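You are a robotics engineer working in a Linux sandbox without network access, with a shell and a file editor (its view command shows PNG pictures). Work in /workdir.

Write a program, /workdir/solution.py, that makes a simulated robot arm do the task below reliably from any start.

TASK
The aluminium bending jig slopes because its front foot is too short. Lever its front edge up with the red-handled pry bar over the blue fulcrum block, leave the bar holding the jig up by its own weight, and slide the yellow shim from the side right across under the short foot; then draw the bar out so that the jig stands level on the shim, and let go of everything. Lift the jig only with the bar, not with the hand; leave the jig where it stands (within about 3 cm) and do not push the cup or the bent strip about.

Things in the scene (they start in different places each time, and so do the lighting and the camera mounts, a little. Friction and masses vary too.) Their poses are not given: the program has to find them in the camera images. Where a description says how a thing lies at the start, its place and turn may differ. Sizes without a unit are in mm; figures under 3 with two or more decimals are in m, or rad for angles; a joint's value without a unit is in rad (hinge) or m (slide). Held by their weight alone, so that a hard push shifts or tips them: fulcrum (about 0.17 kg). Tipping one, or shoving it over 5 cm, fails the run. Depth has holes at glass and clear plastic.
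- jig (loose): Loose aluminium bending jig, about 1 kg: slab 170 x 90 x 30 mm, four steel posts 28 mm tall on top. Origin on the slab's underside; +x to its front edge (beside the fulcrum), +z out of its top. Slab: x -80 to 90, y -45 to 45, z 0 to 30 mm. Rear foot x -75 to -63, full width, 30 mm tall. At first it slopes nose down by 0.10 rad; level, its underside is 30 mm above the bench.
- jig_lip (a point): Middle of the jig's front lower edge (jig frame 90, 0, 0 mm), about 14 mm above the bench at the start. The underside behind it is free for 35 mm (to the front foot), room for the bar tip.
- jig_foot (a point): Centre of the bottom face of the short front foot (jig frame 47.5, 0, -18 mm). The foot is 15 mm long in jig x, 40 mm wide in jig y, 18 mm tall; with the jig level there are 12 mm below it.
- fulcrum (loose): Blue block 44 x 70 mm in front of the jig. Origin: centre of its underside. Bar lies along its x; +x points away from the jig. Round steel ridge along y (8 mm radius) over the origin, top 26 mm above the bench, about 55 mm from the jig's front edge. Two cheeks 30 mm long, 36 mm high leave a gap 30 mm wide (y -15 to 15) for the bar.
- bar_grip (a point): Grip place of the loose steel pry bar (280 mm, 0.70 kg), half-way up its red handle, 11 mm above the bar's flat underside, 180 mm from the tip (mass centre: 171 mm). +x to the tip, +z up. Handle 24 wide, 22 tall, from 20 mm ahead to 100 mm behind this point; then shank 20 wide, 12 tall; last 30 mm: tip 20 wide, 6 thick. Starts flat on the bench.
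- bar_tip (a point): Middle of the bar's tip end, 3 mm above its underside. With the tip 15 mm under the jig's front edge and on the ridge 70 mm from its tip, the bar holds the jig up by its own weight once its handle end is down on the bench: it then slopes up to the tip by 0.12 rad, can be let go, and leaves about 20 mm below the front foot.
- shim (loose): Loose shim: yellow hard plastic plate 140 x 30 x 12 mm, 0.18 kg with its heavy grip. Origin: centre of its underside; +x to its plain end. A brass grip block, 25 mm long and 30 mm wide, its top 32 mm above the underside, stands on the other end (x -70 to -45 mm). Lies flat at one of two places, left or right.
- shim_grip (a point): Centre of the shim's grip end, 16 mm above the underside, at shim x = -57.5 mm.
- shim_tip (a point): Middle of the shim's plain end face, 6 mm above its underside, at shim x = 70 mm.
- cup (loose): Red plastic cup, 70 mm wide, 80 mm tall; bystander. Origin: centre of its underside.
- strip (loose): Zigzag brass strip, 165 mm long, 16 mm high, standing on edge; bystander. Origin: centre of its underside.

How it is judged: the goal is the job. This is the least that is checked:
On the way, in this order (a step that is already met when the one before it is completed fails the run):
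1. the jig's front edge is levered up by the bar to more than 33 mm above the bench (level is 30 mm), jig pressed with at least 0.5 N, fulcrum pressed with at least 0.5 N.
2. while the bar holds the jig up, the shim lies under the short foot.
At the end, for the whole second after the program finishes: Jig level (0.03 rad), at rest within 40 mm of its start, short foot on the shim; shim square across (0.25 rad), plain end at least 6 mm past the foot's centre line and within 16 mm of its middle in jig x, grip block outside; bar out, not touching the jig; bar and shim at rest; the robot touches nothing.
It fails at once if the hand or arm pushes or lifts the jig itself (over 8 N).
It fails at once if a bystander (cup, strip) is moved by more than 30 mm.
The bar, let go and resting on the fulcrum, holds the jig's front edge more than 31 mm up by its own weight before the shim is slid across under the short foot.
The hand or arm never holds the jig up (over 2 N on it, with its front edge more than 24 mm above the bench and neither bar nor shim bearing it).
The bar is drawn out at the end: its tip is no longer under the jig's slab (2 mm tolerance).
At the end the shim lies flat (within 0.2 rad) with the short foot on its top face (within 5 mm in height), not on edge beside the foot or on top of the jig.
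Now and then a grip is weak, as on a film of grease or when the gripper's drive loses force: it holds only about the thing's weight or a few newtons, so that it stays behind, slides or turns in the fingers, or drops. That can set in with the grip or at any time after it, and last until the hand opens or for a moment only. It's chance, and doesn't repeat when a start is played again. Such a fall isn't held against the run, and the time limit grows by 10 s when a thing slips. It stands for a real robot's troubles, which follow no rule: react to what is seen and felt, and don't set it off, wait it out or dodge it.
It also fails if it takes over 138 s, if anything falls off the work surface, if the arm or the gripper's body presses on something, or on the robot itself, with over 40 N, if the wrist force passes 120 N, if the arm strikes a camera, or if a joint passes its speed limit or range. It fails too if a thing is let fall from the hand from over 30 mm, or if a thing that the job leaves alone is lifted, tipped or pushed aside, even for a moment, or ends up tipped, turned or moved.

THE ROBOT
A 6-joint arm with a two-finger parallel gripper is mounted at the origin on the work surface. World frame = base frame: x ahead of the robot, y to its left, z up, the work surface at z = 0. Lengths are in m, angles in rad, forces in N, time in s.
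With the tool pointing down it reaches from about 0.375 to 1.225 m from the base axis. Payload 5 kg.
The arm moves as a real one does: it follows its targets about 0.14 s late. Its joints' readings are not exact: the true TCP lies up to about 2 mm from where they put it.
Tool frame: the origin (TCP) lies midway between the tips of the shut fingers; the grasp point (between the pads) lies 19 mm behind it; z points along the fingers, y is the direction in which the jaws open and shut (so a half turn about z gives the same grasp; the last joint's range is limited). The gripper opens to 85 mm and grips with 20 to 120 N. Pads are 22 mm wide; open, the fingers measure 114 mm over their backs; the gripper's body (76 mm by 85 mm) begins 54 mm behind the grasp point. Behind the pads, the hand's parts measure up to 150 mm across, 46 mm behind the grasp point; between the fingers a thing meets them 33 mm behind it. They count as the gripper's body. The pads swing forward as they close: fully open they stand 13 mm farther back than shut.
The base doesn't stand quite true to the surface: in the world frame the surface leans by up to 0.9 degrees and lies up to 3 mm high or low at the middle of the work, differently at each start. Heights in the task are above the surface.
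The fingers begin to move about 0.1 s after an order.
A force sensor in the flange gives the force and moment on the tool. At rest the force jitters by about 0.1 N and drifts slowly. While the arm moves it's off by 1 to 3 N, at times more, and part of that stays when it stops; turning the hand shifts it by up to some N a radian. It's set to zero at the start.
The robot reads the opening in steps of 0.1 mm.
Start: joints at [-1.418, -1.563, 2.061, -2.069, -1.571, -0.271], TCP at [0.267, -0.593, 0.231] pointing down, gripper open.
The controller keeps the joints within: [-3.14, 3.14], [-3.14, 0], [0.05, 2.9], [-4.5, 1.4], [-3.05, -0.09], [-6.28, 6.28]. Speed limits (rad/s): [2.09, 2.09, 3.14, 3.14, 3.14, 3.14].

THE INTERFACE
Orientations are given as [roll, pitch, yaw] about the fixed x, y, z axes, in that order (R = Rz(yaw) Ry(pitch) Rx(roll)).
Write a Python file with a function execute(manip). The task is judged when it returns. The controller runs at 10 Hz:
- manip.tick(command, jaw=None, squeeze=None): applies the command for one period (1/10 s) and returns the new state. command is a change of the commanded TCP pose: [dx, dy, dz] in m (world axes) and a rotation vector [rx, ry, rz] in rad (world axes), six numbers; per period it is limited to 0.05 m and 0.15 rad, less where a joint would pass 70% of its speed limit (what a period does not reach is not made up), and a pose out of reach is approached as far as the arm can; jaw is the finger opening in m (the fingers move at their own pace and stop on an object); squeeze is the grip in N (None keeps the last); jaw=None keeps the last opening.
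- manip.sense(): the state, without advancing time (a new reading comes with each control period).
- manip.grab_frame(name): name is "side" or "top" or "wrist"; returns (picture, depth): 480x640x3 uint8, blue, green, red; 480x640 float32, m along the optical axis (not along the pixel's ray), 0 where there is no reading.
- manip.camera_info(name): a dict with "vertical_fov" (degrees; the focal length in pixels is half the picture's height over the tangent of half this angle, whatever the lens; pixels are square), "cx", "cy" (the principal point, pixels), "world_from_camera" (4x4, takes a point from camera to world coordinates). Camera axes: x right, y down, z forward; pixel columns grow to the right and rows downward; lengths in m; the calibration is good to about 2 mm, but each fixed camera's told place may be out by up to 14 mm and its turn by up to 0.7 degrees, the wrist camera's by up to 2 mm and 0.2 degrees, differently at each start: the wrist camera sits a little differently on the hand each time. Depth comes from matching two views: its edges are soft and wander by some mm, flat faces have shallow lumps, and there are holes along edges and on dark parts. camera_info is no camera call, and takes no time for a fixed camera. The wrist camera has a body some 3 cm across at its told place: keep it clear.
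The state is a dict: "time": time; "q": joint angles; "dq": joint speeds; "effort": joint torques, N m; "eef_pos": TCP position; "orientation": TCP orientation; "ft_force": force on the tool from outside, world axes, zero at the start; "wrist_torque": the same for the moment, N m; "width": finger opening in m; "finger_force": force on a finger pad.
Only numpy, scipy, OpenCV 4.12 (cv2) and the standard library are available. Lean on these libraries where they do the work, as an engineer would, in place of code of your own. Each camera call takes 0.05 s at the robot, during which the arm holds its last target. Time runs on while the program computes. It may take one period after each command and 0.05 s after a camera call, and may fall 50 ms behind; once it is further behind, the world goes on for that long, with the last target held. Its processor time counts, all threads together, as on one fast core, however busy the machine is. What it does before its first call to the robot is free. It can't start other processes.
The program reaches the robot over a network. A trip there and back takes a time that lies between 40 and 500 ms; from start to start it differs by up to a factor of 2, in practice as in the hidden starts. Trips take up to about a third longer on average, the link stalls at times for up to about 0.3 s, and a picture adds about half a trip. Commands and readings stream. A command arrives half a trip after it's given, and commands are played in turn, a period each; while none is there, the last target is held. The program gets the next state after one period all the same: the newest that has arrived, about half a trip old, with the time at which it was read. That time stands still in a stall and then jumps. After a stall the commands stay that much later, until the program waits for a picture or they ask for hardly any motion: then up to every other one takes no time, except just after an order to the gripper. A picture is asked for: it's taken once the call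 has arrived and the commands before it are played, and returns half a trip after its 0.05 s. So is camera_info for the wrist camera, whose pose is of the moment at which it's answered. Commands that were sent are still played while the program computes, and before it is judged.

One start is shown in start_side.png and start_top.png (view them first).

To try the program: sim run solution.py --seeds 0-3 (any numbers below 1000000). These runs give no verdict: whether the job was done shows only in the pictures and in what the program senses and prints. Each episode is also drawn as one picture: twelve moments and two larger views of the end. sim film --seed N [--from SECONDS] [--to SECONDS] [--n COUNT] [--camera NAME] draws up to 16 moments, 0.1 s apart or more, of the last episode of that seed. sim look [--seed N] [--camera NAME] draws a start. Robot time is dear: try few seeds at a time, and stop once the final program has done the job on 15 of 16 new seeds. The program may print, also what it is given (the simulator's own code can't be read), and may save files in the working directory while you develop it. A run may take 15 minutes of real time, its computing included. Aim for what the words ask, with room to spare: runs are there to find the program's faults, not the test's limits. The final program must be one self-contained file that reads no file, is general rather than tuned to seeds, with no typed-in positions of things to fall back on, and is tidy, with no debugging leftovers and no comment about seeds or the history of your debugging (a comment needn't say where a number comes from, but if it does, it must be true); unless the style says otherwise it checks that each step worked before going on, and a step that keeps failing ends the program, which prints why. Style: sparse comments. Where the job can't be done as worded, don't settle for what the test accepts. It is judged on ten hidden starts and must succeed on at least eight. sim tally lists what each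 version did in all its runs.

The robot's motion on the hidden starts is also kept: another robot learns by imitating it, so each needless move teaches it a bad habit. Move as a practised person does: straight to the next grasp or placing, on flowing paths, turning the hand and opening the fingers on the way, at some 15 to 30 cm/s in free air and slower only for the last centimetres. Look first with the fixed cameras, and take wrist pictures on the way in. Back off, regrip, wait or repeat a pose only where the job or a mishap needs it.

View /workdir/start_side.png

View /workdir/start_top.png

```bash
cd /workdir; ls -la; sim --help; sim run --help; sim film --help; sim look --help; nproc; python3 -c "import matplotlib; print(matplotlib.__version__)"
```

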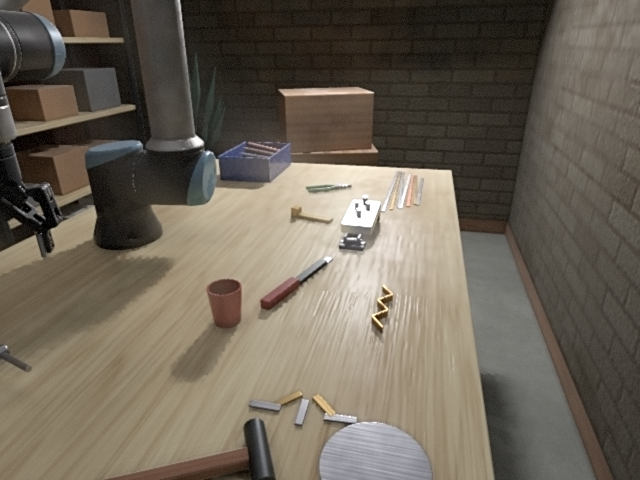

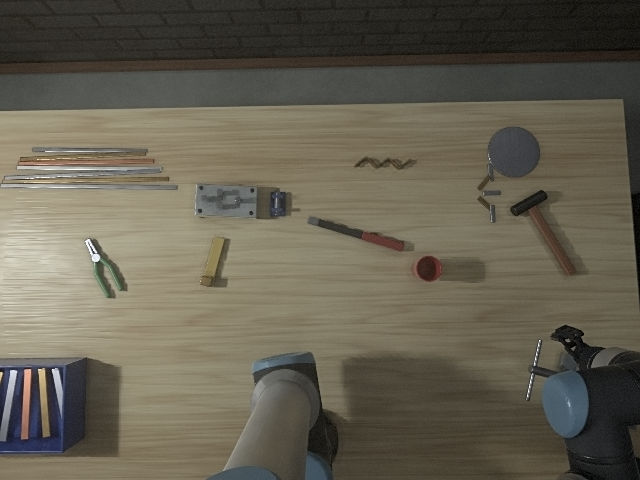

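```text
total 784
drwxr-xr-x  3 agent agent   4096 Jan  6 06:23 .
drwxr-xr-x 23 root  root    4096 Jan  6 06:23 ..
drwxr-xr-x  2 agent agent   4096 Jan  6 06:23 pics
-rw-r--r--  1 agent agent 412619 Jan  1  1970 start_side.png
-rw-r--r--  1 agent agent 375944 Jan  1  1970 start_top.png
usage: sim [-h] {run,look,film,tally} ...

positional arguments:
  {run,look,film,tally}

options:
  -h, --help            show this help message and exit
usage: sim run [-h] [--seeds SEEDS] [--film] program

positional arguments:
  program

options:
  -h, --help     show this help message and exit
  --seeds SEEDS
  --film
usage: sim film [-h] [--seed SEED] [--from START] [--to STOP] [--n N]
                [--camera CAMERA]

options:
  -h, --help       show this help message and exit
  --seed SEED
  --from START
  --to STOP
  --n N
  --camera CAMERA
usage: sim look [-h] [--seed SEED] [--camera CAMERA]

options:
  -h, --help       show this help message and exit
  --seed SEED
  --camera CAMERA
4
Traceback (most recent call last):
  File "<string>", line 1, in <module>
    import matplotlib; print(matplotlib.__version__)
    ^^^^^^^^^^^^^^^^^
ModuleNotFoundError: No module named 'matplotlib'
```

```bash
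cd /workdir; mkdir -p data; cat > cap.py <<'E'
import numpy as np, pickle, time, os
def execute(m):
    d={}
    s=m.sense(); print(s)
    for n in ("top","side","wrist"):
        t=m.sense()['time']
        d[n]=m.grab_frame(n)+(m.camera_info(n),)
        print(n,d[n][2],m.sense()['time']-t)
    k=len(os.listdir('/workdir/data'))
    pickle.dump(d,open('/workdir/data/c%d_%d.pkl'%(k,os.getpid()),'wb'))
E
sim run cap.py --seeds 0; ls data pics; for s in 1 2 3 4 5 6; do sim look --seed $s --camera top; done
```

```text
seed 0: ran (3.27 s)
  peaks (forces smoothed over 0.04 s; joint_speed as a share of its limit): {'wrist_N': 0.03, 'joint_speed': 0.0}
  printed:
    {'time': 0.0, 'q': array([-1.41800811, -1.56330429,  2.06121536, -2.06879697, -1.57079991,
           -0.27102098]), 'dq': array([ 2.20936531e-03, -1.05050720e-03, -4.21310511e-03, -1.38361790e-03,
           -2.96394025e-03, -6.46259998e-05]), 'effort': array([-2.78883704e-01, -4.14488795e+01, -4.16073746e+01, -4.17082102e+00,
           -7.30115034e-03,  1.36894651e-02]), 'eef_pos': array([ 0.26728968, -0.59251136,  0.23133892]), 'orientation': array([ 3.14156522e+00, -8.53404685e-05, -1.14698713e+00]), 'ft_force': array([0., 0., 0.]), 'wrist_torque': array([-2.74281192e-05, -3.85922400e-04,  2.33448473e-04]), 'finger_force': 0.0, 'width': 0.085351}
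    top {'vertical_fov': 59.29023024422097, 'cx': 316.5994301492041, 'cy': 236.48856241972098, 'world_from_camera': array([[ 0.00533627, -0.9925859 ,  0.12142796,  0.43795537],
           [-0.99994428, -0.00419057,  0.00968862, -0.05854856],
           [-0.00910794, -0.12147289, -0.99255296,  1.19972173],
           [ 0.        ,  0.        ,  0.        ,  1.        ]])} 0.3667
    side {'vertical_fov': 56.82315171642249, 'cx': 317.2420232872389, 'cy': 238.66257801936908, 'world_from_camera': array([[ 0.97588291,  0.0767425 , -0.20436031,  0.80884974],
           [ 0.21771967, -0.41007472,  0.88568441, -1.06807058],
           [-0.01583337, -0.90881754, -0.41689326,  0.52967614],
           [ 0.        ,  0.        ,  0.        ,  1.        ]])} 0.5416
    wrist {'vertical_fov': 60.82616971448695, 'cx': 322.41789412080703, 'cy': 247.93035178626846, 'world_from_camera': array([[-9.11360486e-01, -3.93583355e-01, -1.20474925e-01,
             3.11184313e-01],
           [-4.11609081e-01,  8.71570932e-01,  2.66349536e-01,
            -6.54478656e-01],
           [ 1.71698488e-04,  2.92329015e-01, -9.56317791e-01,
             3.73441948e-01],
           [ 0.00000000e+00,  0.00000000e+00,  0.00000000e+00,
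             1.00000000e+00]])} 0.8417
1 run
data:
c0_862.pkl

pics:
picture: /workdir/pics/look_1.png
picture: /workdir/pics/look_2.png
picture: /workdir/pics/look_3.png
picture: /workdir/pics/look_4.png
picture: /workdir/pics/look_5.png
picture: /workdir/pics/look_6.png
```

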